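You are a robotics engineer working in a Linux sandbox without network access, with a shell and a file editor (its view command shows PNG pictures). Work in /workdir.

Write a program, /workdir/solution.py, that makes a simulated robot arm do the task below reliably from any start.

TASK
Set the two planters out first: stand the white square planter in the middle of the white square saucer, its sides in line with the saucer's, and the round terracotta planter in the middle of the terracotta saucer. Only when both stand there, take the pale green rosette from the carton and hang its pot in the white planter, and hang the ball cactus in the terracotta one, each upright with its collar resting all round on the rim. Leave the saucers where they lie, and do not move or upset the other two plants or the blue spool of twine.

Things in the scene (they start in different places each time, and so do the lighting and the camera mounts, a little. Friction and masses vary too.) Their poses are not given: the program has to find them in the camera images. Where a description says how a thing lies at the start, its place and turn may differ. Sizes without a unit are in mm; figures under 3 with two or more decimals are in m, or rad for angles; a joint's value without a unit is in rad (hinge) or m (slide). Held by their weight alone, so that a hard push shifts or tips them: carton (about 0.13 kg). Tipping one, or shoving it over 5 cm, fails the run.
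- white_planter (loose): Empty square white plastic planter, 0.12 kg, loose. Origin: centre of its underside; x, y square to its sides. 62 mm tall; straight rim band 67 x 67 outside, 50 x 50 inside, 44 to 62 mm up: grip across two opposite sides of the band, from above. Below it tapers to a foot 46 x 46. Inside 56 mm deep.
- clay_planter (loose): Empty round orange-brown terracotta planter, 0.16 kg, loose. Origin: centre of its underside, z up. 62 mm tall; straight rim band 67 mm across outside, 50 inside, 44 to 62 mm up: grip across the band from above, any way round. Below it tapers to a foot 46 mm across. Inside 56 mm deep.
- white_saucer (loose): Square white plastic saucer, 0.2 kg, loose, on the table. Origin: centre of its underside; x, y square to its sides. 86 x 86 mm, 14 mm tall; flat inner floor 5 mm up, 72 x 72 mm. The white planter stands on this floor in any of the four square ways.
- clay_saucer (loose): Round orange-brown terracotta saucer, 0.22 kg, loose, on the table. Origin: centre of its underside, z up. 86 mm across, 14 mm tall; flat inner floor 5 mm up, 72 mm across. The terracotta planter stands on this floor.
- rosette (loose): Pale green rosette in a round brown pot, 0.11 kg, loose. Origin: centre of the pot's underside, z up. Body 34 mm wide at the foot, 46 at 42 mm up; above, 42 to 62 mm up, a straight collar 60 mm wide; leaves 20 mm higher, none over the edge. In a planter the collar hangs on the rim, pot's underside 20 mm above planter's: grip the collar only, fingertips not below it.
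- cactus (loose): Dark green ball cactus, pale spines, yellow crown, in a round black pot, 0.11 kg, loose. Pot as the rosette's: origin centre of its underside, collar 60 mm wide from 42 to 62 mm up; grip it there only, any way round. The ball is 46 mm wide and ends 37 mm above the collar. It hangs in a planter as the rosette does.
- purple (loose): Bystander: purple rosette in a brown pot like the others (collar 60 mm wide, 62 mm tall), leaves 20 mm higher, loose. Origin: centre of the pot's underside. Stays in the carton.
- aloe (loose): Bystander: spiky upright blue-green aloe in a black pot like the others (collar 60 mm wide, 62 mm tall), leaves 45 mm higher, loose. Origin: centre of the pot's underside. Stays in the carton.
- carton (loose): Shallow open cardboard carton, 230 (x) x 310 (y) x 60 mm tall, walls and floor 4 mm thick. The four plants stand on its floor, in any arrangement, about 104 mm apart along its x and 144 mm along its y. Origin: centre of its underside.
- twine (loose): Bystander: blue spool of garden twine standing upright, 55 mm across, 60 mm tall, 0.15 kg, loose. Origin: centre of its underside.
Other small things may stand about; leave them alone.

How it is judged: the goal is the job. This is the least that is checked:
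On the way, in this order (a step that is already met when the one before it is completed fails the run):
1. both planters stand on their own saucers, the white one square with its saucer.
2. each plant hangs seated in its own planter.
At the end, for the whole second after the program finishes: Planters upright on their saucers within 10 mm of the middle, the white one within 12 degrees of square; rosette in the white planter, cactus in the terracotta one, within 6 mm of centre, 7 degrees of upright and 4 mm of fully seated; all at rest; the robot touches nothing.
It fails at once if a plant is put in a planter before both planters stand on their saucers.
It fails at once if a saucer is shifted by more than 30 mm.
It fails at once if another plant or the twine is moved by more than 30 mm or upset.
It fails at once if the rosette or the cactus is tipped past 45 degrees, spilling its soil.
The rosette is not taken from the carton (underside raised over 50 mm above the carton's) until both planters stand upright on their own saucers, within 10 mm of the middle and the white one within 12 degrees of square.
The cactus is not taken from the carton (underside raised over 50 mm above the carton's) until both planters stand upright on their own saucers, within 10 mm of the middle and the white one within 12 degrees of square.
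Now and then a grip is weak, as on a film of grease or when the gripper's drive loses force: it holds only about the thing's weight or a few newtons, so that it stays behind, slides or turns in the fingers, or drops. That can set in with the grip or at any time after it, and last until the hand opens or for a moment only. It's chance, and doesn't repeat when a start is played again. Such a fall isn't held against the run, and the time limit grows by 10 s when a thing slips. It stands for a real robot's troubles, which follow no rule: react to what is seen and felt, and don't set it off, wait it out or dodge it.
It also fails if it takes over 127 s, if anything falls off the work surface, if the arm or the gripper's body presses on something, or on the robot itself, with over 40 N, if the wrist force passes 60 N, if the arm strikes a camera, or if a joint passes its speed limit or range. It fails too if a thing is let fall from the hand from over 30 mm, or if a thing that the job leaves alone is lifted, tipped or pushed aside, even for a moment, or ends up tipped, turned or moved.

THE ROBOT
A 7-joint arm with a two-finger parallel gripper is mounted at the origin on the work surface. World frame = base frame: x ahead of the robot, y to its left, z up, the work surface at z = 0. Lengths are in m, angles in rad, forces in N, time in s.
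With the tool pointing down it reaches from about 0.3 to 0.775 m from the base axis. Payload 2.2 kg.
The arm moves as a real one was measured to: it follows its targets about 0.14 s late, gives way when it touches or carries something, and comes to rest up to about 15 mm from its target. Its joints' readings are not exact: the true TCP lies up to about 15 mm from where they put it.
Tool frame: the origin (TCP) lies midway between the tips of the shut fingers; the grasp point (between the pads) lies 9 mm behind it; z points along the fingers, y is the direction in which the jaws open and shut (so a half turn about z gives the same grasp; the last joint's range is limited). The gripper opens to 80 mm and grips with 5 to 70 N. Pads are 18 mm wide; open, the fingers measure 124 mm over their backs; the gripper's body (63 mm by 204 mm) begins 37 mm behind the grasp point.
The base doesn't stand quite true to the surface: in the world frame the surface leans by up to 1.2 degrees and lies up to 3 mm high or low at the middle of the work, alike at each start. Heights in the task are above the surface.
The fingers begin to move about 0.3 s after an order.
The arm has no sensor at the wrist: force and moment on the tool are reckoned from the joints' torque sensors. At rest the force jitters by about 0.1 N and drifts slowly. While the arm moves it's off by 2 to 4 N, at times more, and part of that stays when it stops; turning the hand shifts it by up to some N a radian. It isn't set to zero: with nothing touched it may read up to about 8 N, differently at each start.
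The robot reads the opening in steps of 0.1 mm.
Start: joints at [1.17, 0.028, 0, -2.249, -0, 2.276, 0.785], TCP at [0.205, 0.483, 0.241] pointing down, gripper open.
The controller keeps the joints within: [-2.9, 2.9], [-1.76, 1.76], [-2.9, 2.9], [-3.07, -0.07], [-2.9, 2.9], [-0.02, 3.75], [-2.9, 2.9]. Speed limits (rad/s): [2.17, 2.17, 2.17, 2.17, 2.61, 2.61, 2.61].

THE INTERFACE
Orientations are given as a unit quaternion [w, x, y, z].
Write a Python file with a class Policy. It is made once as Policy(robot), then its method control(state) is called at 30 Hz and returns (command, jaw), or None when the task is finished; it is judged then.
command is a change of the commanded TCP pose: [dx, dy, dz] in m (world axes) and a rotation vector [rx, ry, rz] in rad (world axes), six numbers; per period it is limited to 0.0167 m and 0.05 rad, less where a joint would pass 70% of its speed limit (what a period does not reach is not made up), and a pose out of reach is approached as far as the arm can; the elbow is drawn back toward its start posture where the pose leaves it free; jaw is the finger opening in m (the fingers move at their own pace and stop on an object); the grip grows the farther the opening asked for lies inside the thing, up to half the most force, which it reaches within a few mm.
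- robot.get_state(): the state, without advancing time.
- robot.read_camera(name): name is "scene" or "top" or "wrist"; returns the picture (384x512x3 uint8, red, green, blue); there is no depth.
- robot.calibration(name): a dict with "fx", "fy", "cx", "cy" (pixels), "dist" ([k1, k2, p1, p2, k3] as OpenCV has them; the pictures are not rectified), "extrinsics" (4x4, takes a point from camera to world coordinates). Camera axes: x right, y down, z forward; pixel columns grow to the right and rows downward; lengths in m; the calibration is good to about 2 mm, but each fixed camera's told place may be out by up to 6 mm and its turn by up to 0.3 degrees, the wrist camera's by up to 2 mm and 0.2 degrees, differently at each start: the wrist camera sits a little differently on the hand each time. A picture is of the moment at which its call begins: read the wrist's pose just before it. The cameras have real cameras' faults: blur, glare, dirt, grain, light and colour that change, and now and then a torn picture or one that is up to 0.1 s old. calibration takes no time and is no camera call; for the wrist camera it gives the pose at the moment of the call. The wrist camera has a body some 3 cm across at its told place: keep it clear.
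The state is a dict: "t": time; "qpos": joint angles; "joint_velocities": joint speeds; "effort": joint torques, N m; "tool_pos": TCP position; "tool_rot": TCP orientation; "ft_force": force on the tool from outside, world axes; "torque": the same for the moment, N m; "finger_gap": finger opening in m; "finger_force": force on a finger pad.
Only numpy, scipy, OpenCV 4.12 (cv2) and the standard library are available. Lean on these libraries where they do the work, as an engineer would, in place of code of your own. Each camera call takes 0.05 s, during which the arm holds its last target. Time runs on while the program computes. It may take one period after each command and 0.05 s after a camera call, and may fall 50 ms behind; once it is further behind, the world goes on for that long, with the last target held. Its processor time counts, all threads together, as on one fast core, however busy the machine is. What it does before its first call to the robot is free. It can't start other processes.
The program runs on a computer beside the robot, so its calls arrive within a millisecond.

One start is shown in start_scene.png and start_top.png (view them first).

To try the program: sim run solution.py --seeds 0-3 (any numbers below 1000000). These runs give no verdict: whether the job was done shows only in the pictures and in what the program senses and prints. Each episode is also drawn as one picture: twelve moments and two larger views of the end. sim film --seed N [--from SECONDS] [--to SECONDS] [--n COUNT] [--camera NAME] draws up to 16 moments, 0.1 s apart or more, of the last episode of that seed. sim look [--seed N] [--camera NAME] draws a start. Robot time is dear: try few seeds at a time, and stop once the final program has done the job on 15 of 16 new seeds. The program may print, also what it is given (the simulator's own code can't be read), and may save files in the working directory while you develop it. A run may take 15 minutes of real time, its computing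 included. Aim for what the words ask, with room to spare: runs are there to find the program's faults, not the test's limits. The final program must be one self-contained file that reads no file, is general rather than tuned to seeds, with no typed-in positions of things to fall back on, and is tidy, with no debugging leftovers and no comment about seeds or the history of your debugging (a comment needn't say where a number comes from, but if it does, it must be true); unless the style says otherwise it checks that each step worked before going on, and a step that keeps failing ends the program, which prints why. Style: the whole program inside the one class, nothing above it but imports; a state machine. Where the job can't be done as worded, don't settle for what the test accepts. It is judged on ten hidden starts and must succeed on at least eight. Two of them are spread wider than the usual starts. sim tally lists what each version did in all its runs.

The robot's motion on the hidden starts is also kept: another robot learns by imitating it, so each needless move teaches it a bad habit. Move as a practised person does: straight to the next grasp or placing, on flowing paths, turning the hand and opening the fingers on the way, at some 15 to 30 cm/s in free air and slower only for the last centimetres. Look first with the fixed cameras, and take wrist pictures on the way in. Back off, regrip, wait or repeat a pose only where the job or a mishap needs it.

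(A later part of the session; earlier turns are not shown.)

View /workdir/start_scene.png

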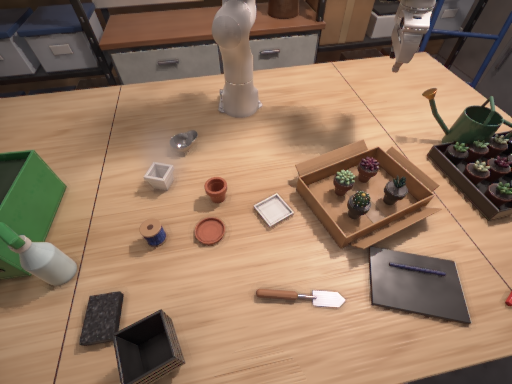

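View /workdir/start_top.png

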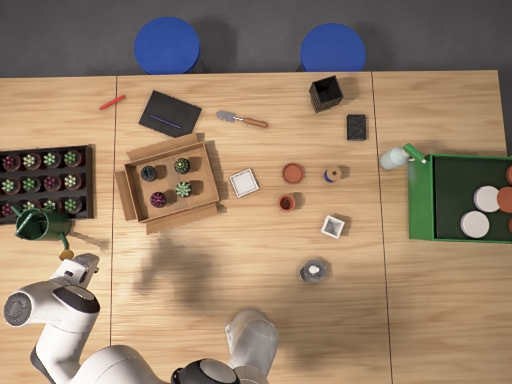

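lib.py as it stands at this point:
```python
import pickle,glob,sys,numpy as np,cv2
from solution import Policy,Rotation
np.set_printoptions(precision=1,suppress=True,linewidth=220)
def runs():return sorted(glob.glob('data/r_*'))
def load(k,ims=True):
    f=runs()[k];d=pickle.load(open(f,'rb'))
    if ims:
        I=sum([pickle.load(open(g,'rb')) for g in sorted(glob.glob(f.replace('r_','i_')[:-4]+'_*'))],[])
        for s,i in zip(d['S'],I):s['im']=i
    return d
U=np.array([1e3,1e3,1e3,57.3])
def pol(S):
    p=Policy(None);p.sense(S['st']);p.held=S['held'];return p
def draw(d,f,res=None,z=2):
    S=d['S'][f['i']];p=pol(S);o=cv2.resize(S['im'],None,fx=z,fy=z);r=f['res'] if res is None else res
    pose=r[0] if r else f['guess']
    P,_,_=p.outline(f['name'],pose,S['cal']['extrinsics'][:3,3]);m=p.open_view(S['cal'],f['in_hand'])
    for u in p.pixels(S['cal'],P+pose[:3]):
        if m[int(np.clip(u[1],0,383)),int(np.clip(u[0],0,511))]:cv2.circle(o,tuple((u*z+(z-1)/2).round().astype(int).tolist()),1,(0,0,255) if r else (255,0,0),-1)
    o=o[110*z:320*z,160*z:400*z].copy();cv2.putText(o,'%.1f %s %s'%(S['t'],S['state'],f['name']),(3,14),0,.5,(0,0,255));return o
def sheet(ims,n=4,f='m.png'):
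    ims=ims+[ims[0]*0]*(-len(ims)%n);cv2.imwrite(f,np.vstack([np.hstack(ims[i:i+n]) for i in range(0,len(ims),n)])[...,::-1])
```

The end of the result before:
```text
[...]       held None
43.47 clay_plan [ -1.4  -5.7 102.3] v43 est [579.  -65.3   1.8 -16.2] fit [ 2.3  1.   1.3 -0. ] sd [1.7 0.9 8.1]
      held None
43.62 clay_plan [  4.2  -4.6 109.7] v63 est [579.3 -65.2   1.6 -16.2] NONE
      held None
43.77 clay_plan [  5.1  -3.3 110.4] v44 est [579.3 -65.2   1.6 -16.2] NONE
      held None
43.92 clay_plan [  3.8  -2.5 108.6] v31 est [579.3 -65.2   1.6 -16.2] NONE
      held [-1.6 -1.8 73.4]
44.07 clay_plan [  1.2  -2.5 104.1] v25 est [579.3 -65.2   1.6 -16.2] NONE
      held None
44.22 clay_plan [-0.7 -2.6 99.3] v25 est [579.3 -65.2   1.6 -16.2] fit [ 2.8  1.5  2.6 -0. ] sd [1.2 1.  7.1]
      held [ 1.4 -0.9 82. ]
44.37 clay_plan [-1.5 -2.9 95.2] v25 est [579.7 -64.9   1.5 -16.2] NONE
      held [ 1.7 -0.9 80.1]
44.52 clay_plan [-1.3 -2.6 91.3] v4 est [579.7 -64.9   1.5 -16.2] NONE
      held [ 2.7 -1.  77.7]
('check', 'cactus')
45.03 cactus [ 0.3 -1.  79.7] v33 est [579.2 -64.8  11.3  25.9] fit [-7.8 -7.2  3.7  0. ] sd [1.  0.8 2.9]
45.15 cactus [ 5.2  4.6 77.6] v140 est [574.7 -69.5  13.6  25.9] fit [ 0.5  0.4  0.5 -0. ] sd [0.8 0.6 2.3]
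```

```bash
cd /workdir; cat > st.py <<'E'
from lib import *
d=load(int(sys.argv[1]),False);a=sys.argv[2:]
for t0,t1 in zip(a[::2],a[1::2]):
  print()
  for l in d['L']:
    st=l['st']
    if float(t0)<=st['t']<=float(t1):print('%.2f'%st['t'],l['state'][:5],st['tool_pos']*1e3,(l['ref'][:3]-st['tool_pos'])*1e3,'b',l['bias'][:3]*1e3,'F',st['ft_force'],None if l['rest'] is None else round(l['rest'],1),'g%.1f f%.1f'%(st['finger_gap']*1e3,st['finger_force']))
E
python3 st.py 0 5.3 6.5 13.2 14.4 20.2 21.2 35.6 36.9 39.5 40.6
```

View /workdir/pics/film_6_1.png

View /workdir/pics/film_6_2.png

```text

5.32 grip [ 538.  -297.8   56.8] [-6.3  2.8 17.9] b [ 4.1 -3.2  2.1] F [-1.  -2.5 -1. ] -0.8 g79.9 f0.0
5.35 grip [ 538.7 -298.2   59.3] [-7.   3.2 12.9] b [ 3.6 -2.9  2.7] F [-1.7 -5.3 -1.7] -0.8 g79.9 f0.0
5.38 grip [ 539.4 -298.6   61.8] [-7.7  3.6  8.2] b [ 3.  -2.6  3.2] F [-1.6 -3.9 -1.7] -0.8 g79.9 f0.0
5.42 grip [ 539.9 -298.8   64. ] [-8.2  3.8  3.9] b [ 2.5 -2.3  3.8] F [-1.1 -5.  -1. ] -0.8 g79.9 f0.0
5.45 grip [ 540.3 -299.    65.7] [-8.6  4.   0.1] b [ 1.9 -1.9  4.3] F [-2.6 -5.5 -0.7] -0.8 g79.9 f0.0
5.48 grip [ 540.6 -299.1   66.9] [-8.9  4.1 -2.8] b [ 1.4 -1.6  4.9] F [-1.9 -4.1 -1.3] -0.8 g78.9 f0.0
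5.52 grip [ 540.8 -299.1   67.4] [-9.1  4.1 -5.1] b [ 0.8 -1.3  5.4] F [-1.4 -3.9 -1.1] -0.8 g76.6 f0.0
5.55 grip [ 540.7 -299.1   67.4] [-9.   4.1 -6.6] b [ 0.3 -0.9  5.8] F [-1.1 -3.8 -1.5] -0.8 g73.8 f0.0
5.58 grip [ 540.4 -299.    66.9] [-8.6  4.  -7.5] b [-0.3 -0.6  6.1] F [-2.1 -4.8 -1. ] -0.8 g70.8 f0.0
5.62 grip [ 539.7 -298.6   66.1] [-8.   3.6 -8.1] b [-0.9 -0.3  6.3] F [-3.  -4.4 -1.5] -0.8 g67.5 f0.0
5.65 grip [ 538.8 -298.1   65.2] [-7.1  3.1 -8.5] b [-1.4 -0.   6.4] F [-2.4 -4.  -2.3] -0.8 g64.3 f0.0
5.68 grip [ 537.8 -297.6   64.2] [-6.1  2.6 -8.6] b [-1.9  0.2  6.5] F [-1.6 -3.4 -0.4] -0.8 g61.0 f0.0
5.72 grip [ 536.8 -297.1   63.2] [-5.1  2.1 -8.6] b [-2.3  0.4  6.4] F [-1.7 -5.  -1.4] -0.8 g58.9 f0.0
5.75 grip [ 535.7 -296.6   62.1] [-4.   1.6 -8.6] b [-2.7  0.5  6.4] F [-0.4 -5.   0. ] -0.8 g58.0 f0.0
5.78 grip [ 534.7 -296.1   61.1] [-3.   1.1 -8.5] b [-2.7  0.5  6.4] F [-0.9 -5.7  1.5] -0.8 g57.4 f2.2
5.82 grip [ 534.8 -296.    61.1] [-3.1  1.  -9.3] b [-2.9  0.6  6.2] F [-1.2 -5.6  2. ] -0.8 g57.3 f1.1
5.85 grip [ 534.7 -295.9   61. ] [ -3.    0.9 -10.1] b [-2.9  0.6  6.2] F [-1.4 -5.   6.3] -0.8 g57.1 f3.8
5.88 grip [ 534.7 -295.9   61. ] [ -3.    0.9 -10.9] b [-2.9  0.6  6.2] F [-2.2 -5.   5.2] -0.8 g57.1 f3.2
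5.92 grip [ 534.7 -295.9   61. ] [ -3.    0.9 -11.7] b [-2.9  0.6  6.2] F [-2.  -4.9  6. ] -0.8 g57.1 f3.5
5.95 grip [ 534.7 -295.9   61. ] [ -3.    0.9 -12.6] b [-2.9  0.6  6.2] F [-2.5 -4.4  6.8] -0.8 g57.0 f4.0
5.98 grip [ 534.7 -295.9   61. ] [ -3.    0.9 -13.4] b [-2.9  0.6  6.2] F [-3.  -4.6  7.2] -0.8 g57.0 f4.1
6.02 grip [ 534.7 -295.9   61. ] [ -3.    0.9 -14.2] b [-2.9  0.6  6.2] F [-3.1 -4.3  7.7] -0.8 g57.0 f4.4
6.05 grip [ 534.7 -295.9   61. ] [ -3.    0.9 -15.1] b [-2.9  0.6  6.2] F [-3.2 -4.2  8.4] -0.8 g57.0 f4.7
6.08 grip [ 534.7 -295.9   61. ] [ -3.    0.9 -15.9] b [-2.9  0.6  6.2] F [-3.4 -4.   9.3] -0.8 g57.0 f5.0
6.12 grip [ 534.7 -295.9   61. ] [ -3.    0.9 -16.7] b [-2.9  0.6  6.2] F [-3.8 -3.8  9.4] -0.8 g57.0 f5.2
6.15 grip [ 534.8 -295.9   61. ] [ -3.1   0.9 -17.6] b [-2.9  0.6  6.2] F [-4.3 -3.5 10. ] -0.8 g57.0 f5.5
6.18 grip [ 534.8 -295.9   61. ] [ -3.1   0.9 -18.4] b [-2.9  0.6  6.2] F [-4.7 -3.5 10.4] -0.8 g57.0 f5.8
6.22 grip [ 534.8 -295.9   61. ] [ -3.1   0.9 -19.2] b [-2.9  0.6  6.2] F [-5.1 -3.1 11.1] -0.8 g57.0 f6.0
6.25 grip [ 534.8 -296.    61. ] [ -3.1   1.  -20.1] b [-2.9  0.6  6.2] F [-5.5 -2.8 11.6] -0.8 g57.0 f6.3
6.28 grip [ 534.8 -295.9   61. ] [ -3.1   0.9 -20.9] b [-2.9  0.6  6.2] F [-6.  -2.6 11.8] -0.8 g57.0 f6.6
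6.32 searc [ 534.8 -296.    61. ] [-3.1  0.9  0. ] b [-3.2  0.7  5.6] F [-6.3 -2.4 12.5] -0.8 g57.0 f6.9
6.35 searc [ 534.9 -296.    61.1] [-3.2  1.  -0.1] b [-3.5  0.7  5. ] F [-6.2 -2.6 12. ] -0.8 g57.0 f6.9
6.38 searc [ 534.9 -296.1   61.3] [-3.2  1.1 -0.3] b [-3.7  0.8  4.5] F [-2.8 -4.4  0.9] -0.8 g57.0 f0.8
6.42 searc [ 534.9 -296.1   61.3] [-3.1  1.1 -0.3] b [-4.   0.9  3.9] F [-2.3 -3.8  1.3] -0.8 g57.0 f1.2
6.45 searc [ 534.8 -296.    61.3] [-3.1  1.  -0.3] b [-4.2  1.   3.4] F [-1.8 -4.4  1.4] -0.8 g57.0 f1.1
6.48 searc [ 534.8 -296.1   61.3] [-3.1  1.1 -0.3] b [-4.5  1.1  2.8] F [-0.9 -4.7  0.7] -0.8 g57.0 f1.0

13.22 carry [ 688.1 -146.6   63.6] [-1.3  0.7 -6. ] b [ 7.3 -1.8  4.4] F [-4.5 -2.6 -1.1] -2.1 g66.9 f34.9
13.25 carry [ 688.1 -146.6   62.9] [-1.3  0.7 -6.2] b [ 7.2 -1.7  4.4] F [-2.6 -1.  -1. ] -2.1 g66.9 f34.9
13.33 carry [ 688.3 -146.6   61.2] [-1.5  0.8 -6.6] b [ 6.9 -1.6  4.3] F [-2.4 -1.9 -1.6] -2.0 g66.9 f34.9
13.37 carry [ 688.3 -146.6   60.6] [-1.5  0.8 -6.8] b [ 6.8 -1.5  4.2] F [-2.2 -2.5 -1.1] -2.0 g66.9 f34.9
13.40 carry [ 688.4 -146.6   59.9] [-1.5  0.8 -6.9] b [ 6.6 -1.4  4.2] F [-2.6 -3.5 -0.6] -1.9 g66.9 f34.9
13.48 carry [ 688.4 -146.7   58. ] [-1.5  0.8 -7.1] b [ 6.3 -1.3  4. ] F [-2.4 -1.  -0.7] -1.9 g66.9 f34.9
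13.52 carry [ 688.4 -146.7   57.3] [-1.5  0.8 -7.2] b [ 6.2 -1.2  4. ] F [-2.6 -1.2 -0.9] -1.8 g66.9 f34.9
13.55 carry [ 688.4 -146.6   56.4] [-1.5  0.8 -7.2] b [ 6.  -1.1  3.9] F [-1.8 -1.1 -1.8] -1.8 g66.9 f34.9
13.63 carry [ 688.3 -146.6   54.2] [-1.5  0.8 -7. ] b [ 5.7 -1.   3.7] F [-3.1 -2.8 -2.5] -1.9 g66.9 f34.9
13.67 carry [ 688.4 -146.6   53.6] [-1.6  0.8 -7.3] b [ 5.6 -0.9  3.7] F [-4.8 -1.9  4.6] -1.8 g66.9 f34.9
13.70 carry [ 688.7 -146.7   53.7] [-1.9  0.9 -8. ] b [ 5.4 -0.8  3.6] F [-4.2 -2.2  0.8] -1.7 g66.9 f34.9
13.78 carry [ 688.9 -146.7   53.6] [-2.1  0.8 -9.3] b [ 5.  -0.7  3.1] F [-4.2 -1.2  0.3] -1.6 g66.9 f34.9
13.82 carry [ 688.9 -146.7   53.6] [-2.1  0.8 -9.5] b [ 4.9 -0.6  2.9] F [-4.1 -1.1  0.6] -1.6 g66.9 f34.9
13.85 carry [ 688.9 -146.7   53.6] [-2.   0.8 -9.6] b [ 4.7 -0.5  2.7] F [-4.7 -1.   1.6] -1.5 g66.9 f34.9
13.93 carry [ 688.9 -146.6   53.6] [-1.9  0.7 -9.9] b [ 4.3 -0.3  2.2] F [-4.9 -1.   1.6] -1.4 g66.9 f34.9
13.97 carry [ 688.9 -146.7   53.6] [ -1.9   0.7 -10. ] b [ 4.1 -0.3  1.9] F [-5.1 -1.   1.8] -1.3 g66.9 f34.9
14.00 carry [ 688.9 -146.7   53.6] [ -1.9   0.7 -10. ] b [ 3.9 -0.2  1.7] F [-5.1 -1.1  2.5] -1.2 g66.9 f34.9
14.08 carry [ 688.9 -146.6   53.6] [ -1.8   0.8 -10.1] b [ 3.5 -0.   1.2] F [-5.  -0.8  2.9] -1.2 g66.9 f34.9
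14.12 carry [ 689.  -146.7   53.6] [ -1.9   0.8 -10.1] b [3.3 0.  0.9] F [-4.9 -0.9  2.8] -1.1 g66.9 f34.9
14.15 carry [ 689.  -146.7   53.6] [ -1.9   0.9 -10.1] b [3.2 0.1 0.7] F [-5.1 -0.9  3.2] -1.0 g66.9 f34.9
14.23 carry [ 689.1 -146.7   53.5] [ -1.9   0.9 -10.1] b [2.7 0.3 0.2] F [-4.7 -0.6  3.3] -0.9 g66.9 f34.9
14.27 carry [ 689.1 -146.7   53.6] [ -1.9   0.9 -10.1] b [ 2.6  0.3 -0.1] F [-4.9 -0.7  3.5] -0.8 g66.9 f34.9
14.30 carry [ 689.1 -146.7   53.5] [ -1.9   0.9 -10.1] b [ 2.4  0.4 -0.3] F [-5.3 -0.8  3.9] -0.8 g66.9 f34.9
14.38 carry [ 689.1 -146.7   53.5] [ -1.9   0.9 -10.1] b [ 2.   0.6 -0.8] F [-5.8 -0.9  4.5] -0.7 g66.9 f34.9

20.25 carry [568.3 -72.8  69.2] [ 1.7 -0.3 -8.1] b [ 8.1 -2.4  3.7] F [-3.4 -3.8 -4.2] -2.9 g66.6 f35.0
20.28 carry [568.5 -72.8  67.6] [ 1.5 -0.3 -7.4] b [ 8.2 -2.4  3.6] F [-2.6 -3.4 -3.7] -2.9 g66.6 f35.0
20.32 carry [568.7 -72.8  66.2] [ 1.2 -0.3 -6.8] b [ 8.4 -2.4  3.6] F [-2.7 -3.2 -4.7] -3.0 g66.6 f35.0
20.40 carry [569.4 -73.   63.1] [ 0.5 -0.2 -5.8] b [ 8.5 -2.5  3.5] F [-2.3 -2.4 -3.8] -3.1 g66.6 f35.0
20.43 carry [569.7 -73.1  62.1] [ 0.3 -0.1 -5.6] b [ 8.5 -2.5  3.5] F [-1.8 -3.3 -4.4] -3.1 g66.6 f35.0
20.47 carry [569.9 -73.1  61.2] [ 0.  -0.  -5.5] b [ 8.5 -2.5  3.5] F [-1.6 -4.3 -3.4] -3.1 g66.6 f35.0
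20.55 carry [570.3 -73.3  59.1] [-0.4  0.1 -5.5] b [ 8.4 -2.4  3.5] F [-1.4 -4.2 -1.7] -3.1 g66.6 f35.0
20.58 carry [570.5 -73.3  58.4] [-0.5  0.1 -5.6] b [ 8.4 -2.4  3.4] F [-1.3 -4.8 -1.5] -3.0 g66.6 f35.0
20.62 carry [570.6 -73.4  57.7] [-0.6  0.2 -5.8] b [ 8.3 -2.4  3.4] F [-2.3 -5.2 -1.8] -3.0 g66.6 f35.0
20.70 carry [570.6 -73.4  55.8] [-0.8  0.3 -6. ] b [ 8.2 -2.3  3.3] F [-3.2 -5.  -0.3] -2.9 g66.6 f35.0
20.73 carry [570.6 -73.5  55.1] [-0.7  0.3 -5.8] b [ 8.1 -2.3  3.3] F [-3.8 -4.3 -0.7] -2.8 g66.6 f35.0
20.77 carry [570.5 -73.4  54.3] [-0.7  0.3 -5.3] b [ 8.1 -2.3  3.3] F [-4.2 -5.2 -0.9] -2.7 g66.6 f35.0
20.85 carry [570.6 -73.4  52.6] [-0.8  0.3 -4.2] b [ 7.9 -2.2  3.2] F [-7.2 -4.2  7.6] -2.6 g66.6 f35.0
20.88 carry [570.9 -73.5  52.7] [-1.1  0.4 -4.4] b [ 7.9 -2.2  3.1] F [-3.1 -4.2 -3.8] -2.7 g66.6 f35.0
20.92 carry [571.1 -73.6  52.7] [-1.3  0.4 -4.3] b [ 7.8 -2.2  3. ] F [-5.  -3.7  0.4] -2.6 g66.6 f35.0
21.00 carry [571.1 -73.6  52.7] [-1.4  0.4 -4.3] b [ 7.5 -2.1  2.7] F [-3.8 -3.8 -1.2] -2.5 g66.6 f35.0
21.03 carry [571.1 -73.6  52.7] [-1.4  0.4 -4.3] b [ 7.4 -2.   2.6] F [-3.9 -3.7 -1.3] -2.5 g66.6 f35.0
21.07 carry [571.2 -73.6  52.7] [-1.4  0.4 -4.3] b [ 7.3 -2.   2.4] F [-3.7 -3.9 -1.1] -2.4 g66.6 f35.0
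21.15 carry [571.1 -73.6  52.7] [-1.3  0.4 -4.3] b [ 7.  -1.9  2.1] F [-3.6 -4.3 -1.5] -2.4 g66.6 f35.0
21.18 carry [571.1 -73.6  52.7] [-1.4  0.4 -4.3] b [ 6.9 -1.9  1.9] F [-3.2 -4.3 -1.3] -2.4 g66.6 f35.0

35.62 reach [428.1 225.9  64.7] [-0.4  0.  -3.3] b [ 6.6  4.3 -2.4] F [-0.7 -4.6 -1.5] -0.7 g78.0 f0.0
35.65 reach [428.3 226.   63.4] [-0.6 -0.1 -2.7] b [ 6.6  4.3 -2.2] F [-1.5 -3.8 -0.7] -0.7 g78.0 f0.0
35.73 grip [428.8 226.3  61.1] [-1.1 -0.3 -1.5] b [ 6.4  4.2 -1.7] F [-2.3 -3.8 -0. ] -0.7 g78.0 f0.0
35.77 grip [428.9 226.4  60.5] [-1.2 -0.4 -1. ] b [ 6.3  4.2 -1.5] F [-2.4 -3.3  0.7] -0.7 g78.0 f0.0
35.80 grip [429.  226.4  60. ] [-1.3 -0.5 -0.6] b [ 6.2  4.1 -1.4] F [-2.3 -3.6  0.7] -0.7 g78.0 f0.0
35.83 grip [429.  226.5  59.6] [-1.4 -0.5 -0.4] b [ 6.1  4.1 -1.2] F [-2.  -2.5  0.1] -0.7 g78.0 f0.0
35.87 grip [429.  226.5  59.3] [-1.4 -0.5 -0.2] b [ 6.   4.  -1.1] F [-1.9 -2.7  0.1] -0.7 g78.0 f0.0
35.90 grip [429.  226.5  59.1] [-1.4 -0.5 -0.1] b [ 5.9  4.  -1. ] F [-1.9 -3.7  0.1] -0.7 g78.0 f0.0
35.93 grip [429.  226.5  59. ] [-1.4 -0.5 -0. ] b [ 5.7  3.9 -0.9] F [-1.9 -3.8  0.5] -0.7 g78.0 f0.0
35.97 grip [429.  226.5  59. ] [-1.5 -0.5 -0.1] b [ 5.6  3.9 -0.9] F [-1.8 -3.6  0.7] -0.7 g78.0 f0.0
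36.00 grip [429.1 226.5  59.1] [-1.5 -0.6 -0.1] b [ 5.5  3.9 -0.9] F [-2.2 -3.7  0.6] -0.7 g78.0 f0.0
36.03 grip [429.1 226.5  59.1] [-1.6 -0.6 -0.1] b [ 5.4  3.8 -0.8] F [-2.  -3.8  1.1] -0.7 g78.0 f0.0
36.07 grip [429.2 226.6  59.1] [-1.6 -0.6 -0.2] b [ 5.3  3.8 -0.8] F [-1.9 -3.8  0.7] -0.7 g76.8 f0.0
36.10 grip [429.2 226.6  59.1] [-1.6 -0.6 -0.2] b [ 5.1  3.7 -0.8] F [-2.1 -3.6  0.3] -0.7 g74.5 f0.0
36.13 grip [429.2 226.6  59.1] [-1.6 -0.6 -0.2] b [ 5.   3.6 -0.8] F [-2.1 -3.9  0.4] -0.7 g71.8 f0.0
36.17 grip [429.2 226.6  59.1] [-1.6 -0.6 -0.2] b [ 4.9  3.6 -0.8] F [-2.4 -3.8  0.2] -0.7 g68.7 f0.0
36.20 grip [429.2 226.6  59. ] [-1.6 -0.6 -0.2] b [ 4.7  3.5 -0.8] F [-2.5 -3.6  0.4] -0.7 g65.5 f0.0
36.23 grip [429.3 226.6  59.1] [-1.7 -0.6 -0.2] b [ 4.6  3.5 -0.9] F [-2.6 -3.6  0.5] -0.7 g62.2 f0.0
36.27 carry [429.3 226.5  59.1] [-1.8 -0.5 -0.2] b [ 4.4  3.5 -0.9] F [-2.9 -3.4  1. ] None g59.4 f35.3
36.30 carry [429.4 226.5  59.1] [-1.8 -0.5  0.9] b [ 4.3  3.4 -0.9] F [-3.  -3.5  1. ] None g59.1 f35.0
36.33 carry [429.4 226.5  59.1] [-1.8 -0.5  3.1] b [ 4.1  3.4 -0.9] F [-3.  -3.9  1. ] None g59.1 f35.0
36.37 carry [429.4 226.5  59.1] [-1.8 -0.6  6.5] b [ 4.   3.3 -0.9] F [-2.9 -3.8  1.4] None g59.1 f35.0
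36.40 carry [429.4 226.5  59.1] [-1.8 -0.6 10.9] b [ 3.8  3.3 -0.9] F [-2.8 -4.   1.9] None g59.1 f35.0
36.43 carry [429.4 226.6  59.1] [-1.8 -0.6 16.5] b [ 3.7  3.2 -0.9] F [-2.8 -4.4  0.9] None g59.1 f35.0
36.47 carry [429.5 226.6  59.1] [-1.9 -0.7 23.1] b [ 3.5  3.2 -0.9] F [-2.9 -4.2 -0.8] None g59.4 f15.0
36.50 carry [429.7 226.7  59.4] [-2.1 -0.8 29.5] b [ 3.3  3.1 -0.7] F [-2.2 -4.4 -3.1] None g59.5 f12.1
36.53 carry [430.1 226.9  60. ] [-2.5 -1.  35.5] b [ 3.1  3.  -0.4] F [-1.4 -3.5 -3.8] None g59.5 f11.4
36.57 carry [430.7 227.1  61.4] [-3.1 -1.1 40.8] b [2.9 2.9 0. ] F [-0.9 -3.9 -4.4] None g59.5 f11.3
36.60 carry [431.3 227.2  63.6] [-3.7 -1.2 45.3] b [2.6 2.8 0.6] F [-0.3 -4.9 -3.7] None g59.4 f11.3
36.63 carry [431.9 227.2  66.7] [-4.3 -1.2 48.9] b [2.2 2.7 1.1] F [-2.3 -4.3 -5.1] None g58.9 f11.2
36.67 searc [432.7 227.2  70.9] [-5.1 -1.3 44.7] b [1.8 2.6 1.7] F [-2.1 -4.5 -3.4] None g54.7 f0.0
36.70 searc [433.7 227.3  76.2] [-6.1 -1.3 44.9] b [1.3 2.5 2.2] F [-1.1 -3.4 -1.5] None g52.3 f0.0
36.73 searc [434.6 227.3  82.2] [-7.1 -1.3 43.4] b [0.7 2.4 2.8] F [-1.3 -3.9 -2.4] None g51.1 f0.0
36.77 searc [435.5 227.3  88.7] [-7.9 -1.3 40.2] b [0.1 2.3 3.3] F [ 1.  -3.4 -3.6] None g50.5 f0.0
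36.80 searc [436.2 227.3  95.4] [-8.6 -1.3 35.7] b [-0.4  2.2  3.9] F [-1.8 -4.3 -3.3] None g50.2 f0.0
36.83 searc [436.7 227.3 102.2] [-9.1 -1.4 30. ] b [-1.   2.1  4.5] F [-2.2 -5.7 -0.7] None g50.1 f0.0
36.87 searc [437.  227.5 108.9] [-9.4 -1.5 23.4] b [-1.5  1.9  5. ] F [-0.8 -4.5 -1.3] None g50.1 f0.0
36.90 searc [437.2 227.7 115.2] [-9.7 -1.7 17. ] b [-2.1  1.8  5.5] F [ 0.1 -5.1 -0.8] None g50.1 f0.0

39.52 grip [428.2 227.9  59.2] [ 0.  -0.4 -0.4] b [ 5.5  3.8 -1.9] F [-1.7 -3.7 -0.1] -1.0 g78.0 f0.0
39.55 grip [428.3 227.9  58.9] [-0.1 -0.4 -0.1] b [ 5.5  3.8 -1.9] F [-1.9 -3.9  0.1] -1.0 g78.0 f0.0
39.58 grip [428.3 227.9  58.6] [-0.1 -0.4  0.2] b [ 5.5  3.8 -1.9] F [-1.3 -3.5 -0.2] -1.0 g78.0 f0.0
39.62 grip [428.4 227.9  58.5] [-0.2 -0.3  0.3] b [ 5.5  3.7 -1.8] F [-0.8 -3.3 -0.2] -1.0 g78.0 f0.0
39.65 grip [428.4 227.9  58.4] [-0.2 -0.4  0.4] b [ 5.5  3.7 -1.8] F [-1.  -3.2 -0.2] -1.0 g78.0 f0.0
39.68 grip [428.5 227.9  58.4] [-0.3 -0.4  0.4] b [ 5.5  3.7 -1.7] F [-1.4 -3.3 -0.3] -1.0 g78.0 f0.0
39.72 grip [428.5 227.9  58.4] [-0.3 -0.4  0.4] b [ 5.5  3.7 -1.7] F [-1.6 -3.1 -0.1] -1.0 g76.8 f0.0
39.75 grip [428.6 227.9  58.4] [-0.4 -0.4  0.4] b [ 5.4  3.6 -1.7] F [-1.3 -3.3 -0.7] -1.0 g74.5 f0.0
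39.78 grip [428.6 227.9  58.5] [-0.4 -0.4  0.3] b [ 5.4  3.6 -1.6] F [-1.5 -3.1 -0.9] -1.0 g71.8 f0.0
39.82 grip [428.6 227.9  58.5] [-0.4 -0.4  0.3] b [ 5.4  3.6 -1.6] F [-1.6 -3.  -1. ] -1.0 g68.7 f0.0
39.85 grip [428.7 227.9  58.5] [-0.4 -0.4  0.3] b [ 5.3  3.5 -1.6] F [-1.9 -3.3 -1.1] -1.0 g65.5 f0.0
39.88 grip [428.7 227.9  58.5] [-0.5 -0.4  0.3] b [ 5.3  3.5 -1.6] F [-2.3 -3.4 -0.8] -1.0 g62.2 f0.1
39.92 carry [428.8 227.8  58.5] [-0.6 -0.3  0.3] b [ 5.2  3.5 -1.5] F [-2.2 -2.8 -0.8] None g59.4 f35.3
39.95 carry [428.8 227.8  58.5] [-0.6 -0.3  1.4] b [ 5.2  3.4 -1.5] F [-1.9 -3.4 -0.7] None g59.1 f35.0
39.98 carry [428.8 227.8  58.5] [-0.6 -0.3  3.6] b [ 5.1  3.4 -1.5] F [-2.1 -3.2 -0.6] None g59.1 f35.0
40.02 carry [428.8 227.8  58.5] [-0.6 -0.3  7. ] b [ 5.1  3.4 -1.5] F [-1.9 -3.2 -0.9] None g59.1 f35.0
40.05 carry [428.8 227.9  58.5] [-0.6 -0.4 11.4] b [ 5.   3.4 -1.4] F [-1.9 -3.4 -1.4] None g59.1 f35.0
40.08 carry [428.9 227.9  58.6] [-0.7 -0.4 16.9] b [ 5.   3.3 -1.4] F [-2.  -4.  -2.1] None g59.1 f35.0
40.12 carry [429.1 228.   58.7] [-0.8 -0.5 23.5] b [ 4.9  3.3 -1.3] F [-2.3 -3.  -2.2] None g59.1 f35.0
40.15 carry [429.4 228.3  59. ] [-1.2 -0.8 29.8] b [ 4.8  3.2 -1.1] F [-1.7 -3.  -2.4] None g59.1 f35.0
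40.18 carry [430.1 228.7  59.7] [-1.9 -1.2 35.8] b [ 4.7  3.1 -0.8] F [-1.6 -3.9 -2.9] None g59.1 f35.0
40.22 carry [430.8 229.1  60.9] [-2.6 -1.6 41.2] b [ 4.4  3.  -0.4] F [-3.5 -2.6 -3.9] None g59.1 f35.0
40.25 carry [431.5 229.5  63.1] [-3.3 -1.9 45.8] b [4.2 2.8 0.2] F [-1.9 -3.7 -4.9] None g59.1 f35.0
40.28 carry [432.3 229.8  66.1] [-4.1 -2.3 49.4] b [3.8 2.6 0.7] F [-2.6 -3.  -6.7] None g59.1 f35.0
40.32 carry [433.1 230.1  70.1] [-4.9 -2.6 52.1] b [3.4 2.4 1.3] F [-2.6 -3.8 -5.5] None g59.1 f35.0
40.35 carry [434.  230.4  75.1] [-5.8 -2.9 53.7] b [2.9 2.2 1.9] F [-2.  -3.1 -3.6] None g59.1 f35.0
40.38 carry [434.8 230.7  81. ] [-6.6 -3.1 54.5] b [2.4 1.9 2.4] F [-1.3 -2.  -2.9] None g59.1 f35.0
40.42 carry [435.6 230.9  87.7] [-7.4 -3.3 54.5] b [1.8 1.6 3. ] F [-0.8 -3.4 -4.6] None g59.1 f35.0
40.45 carry [436.2 231.   95.1] [-8.  -3.5 53.8] b [1.3 1.3 3.5] F [ 0.  -4.8 -3.1] None g59.1 f35.0
40.48 carry [436.7 231.1 102.9] [-8.5 -3.6 52.6] b [0.7 1.  4.1] F [-1.4 -3.1 -4.4] None g59.1 f35.0
40.52 carry [437.  231.1 111.1] [-8.8 -3.5 51.1] b [0.2 0.7 4.6] F [-0.2 -2.9 -4.9] None g59.1 f35.0
40.55 carry [437.1 231.  119.6] [-8.4 -4.4 49.3] b [-0.4  0.5  5.2] F [ 0.  -5.5 -3.5] None g59.1 f35.0
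40.58 carry [437.  230.8 128.1] [-7.4 -6.3 47.4] b [-0.9  0.2  5.7] F [ 0.2 -3.8 -4.7] None g59.1 f35.0
```

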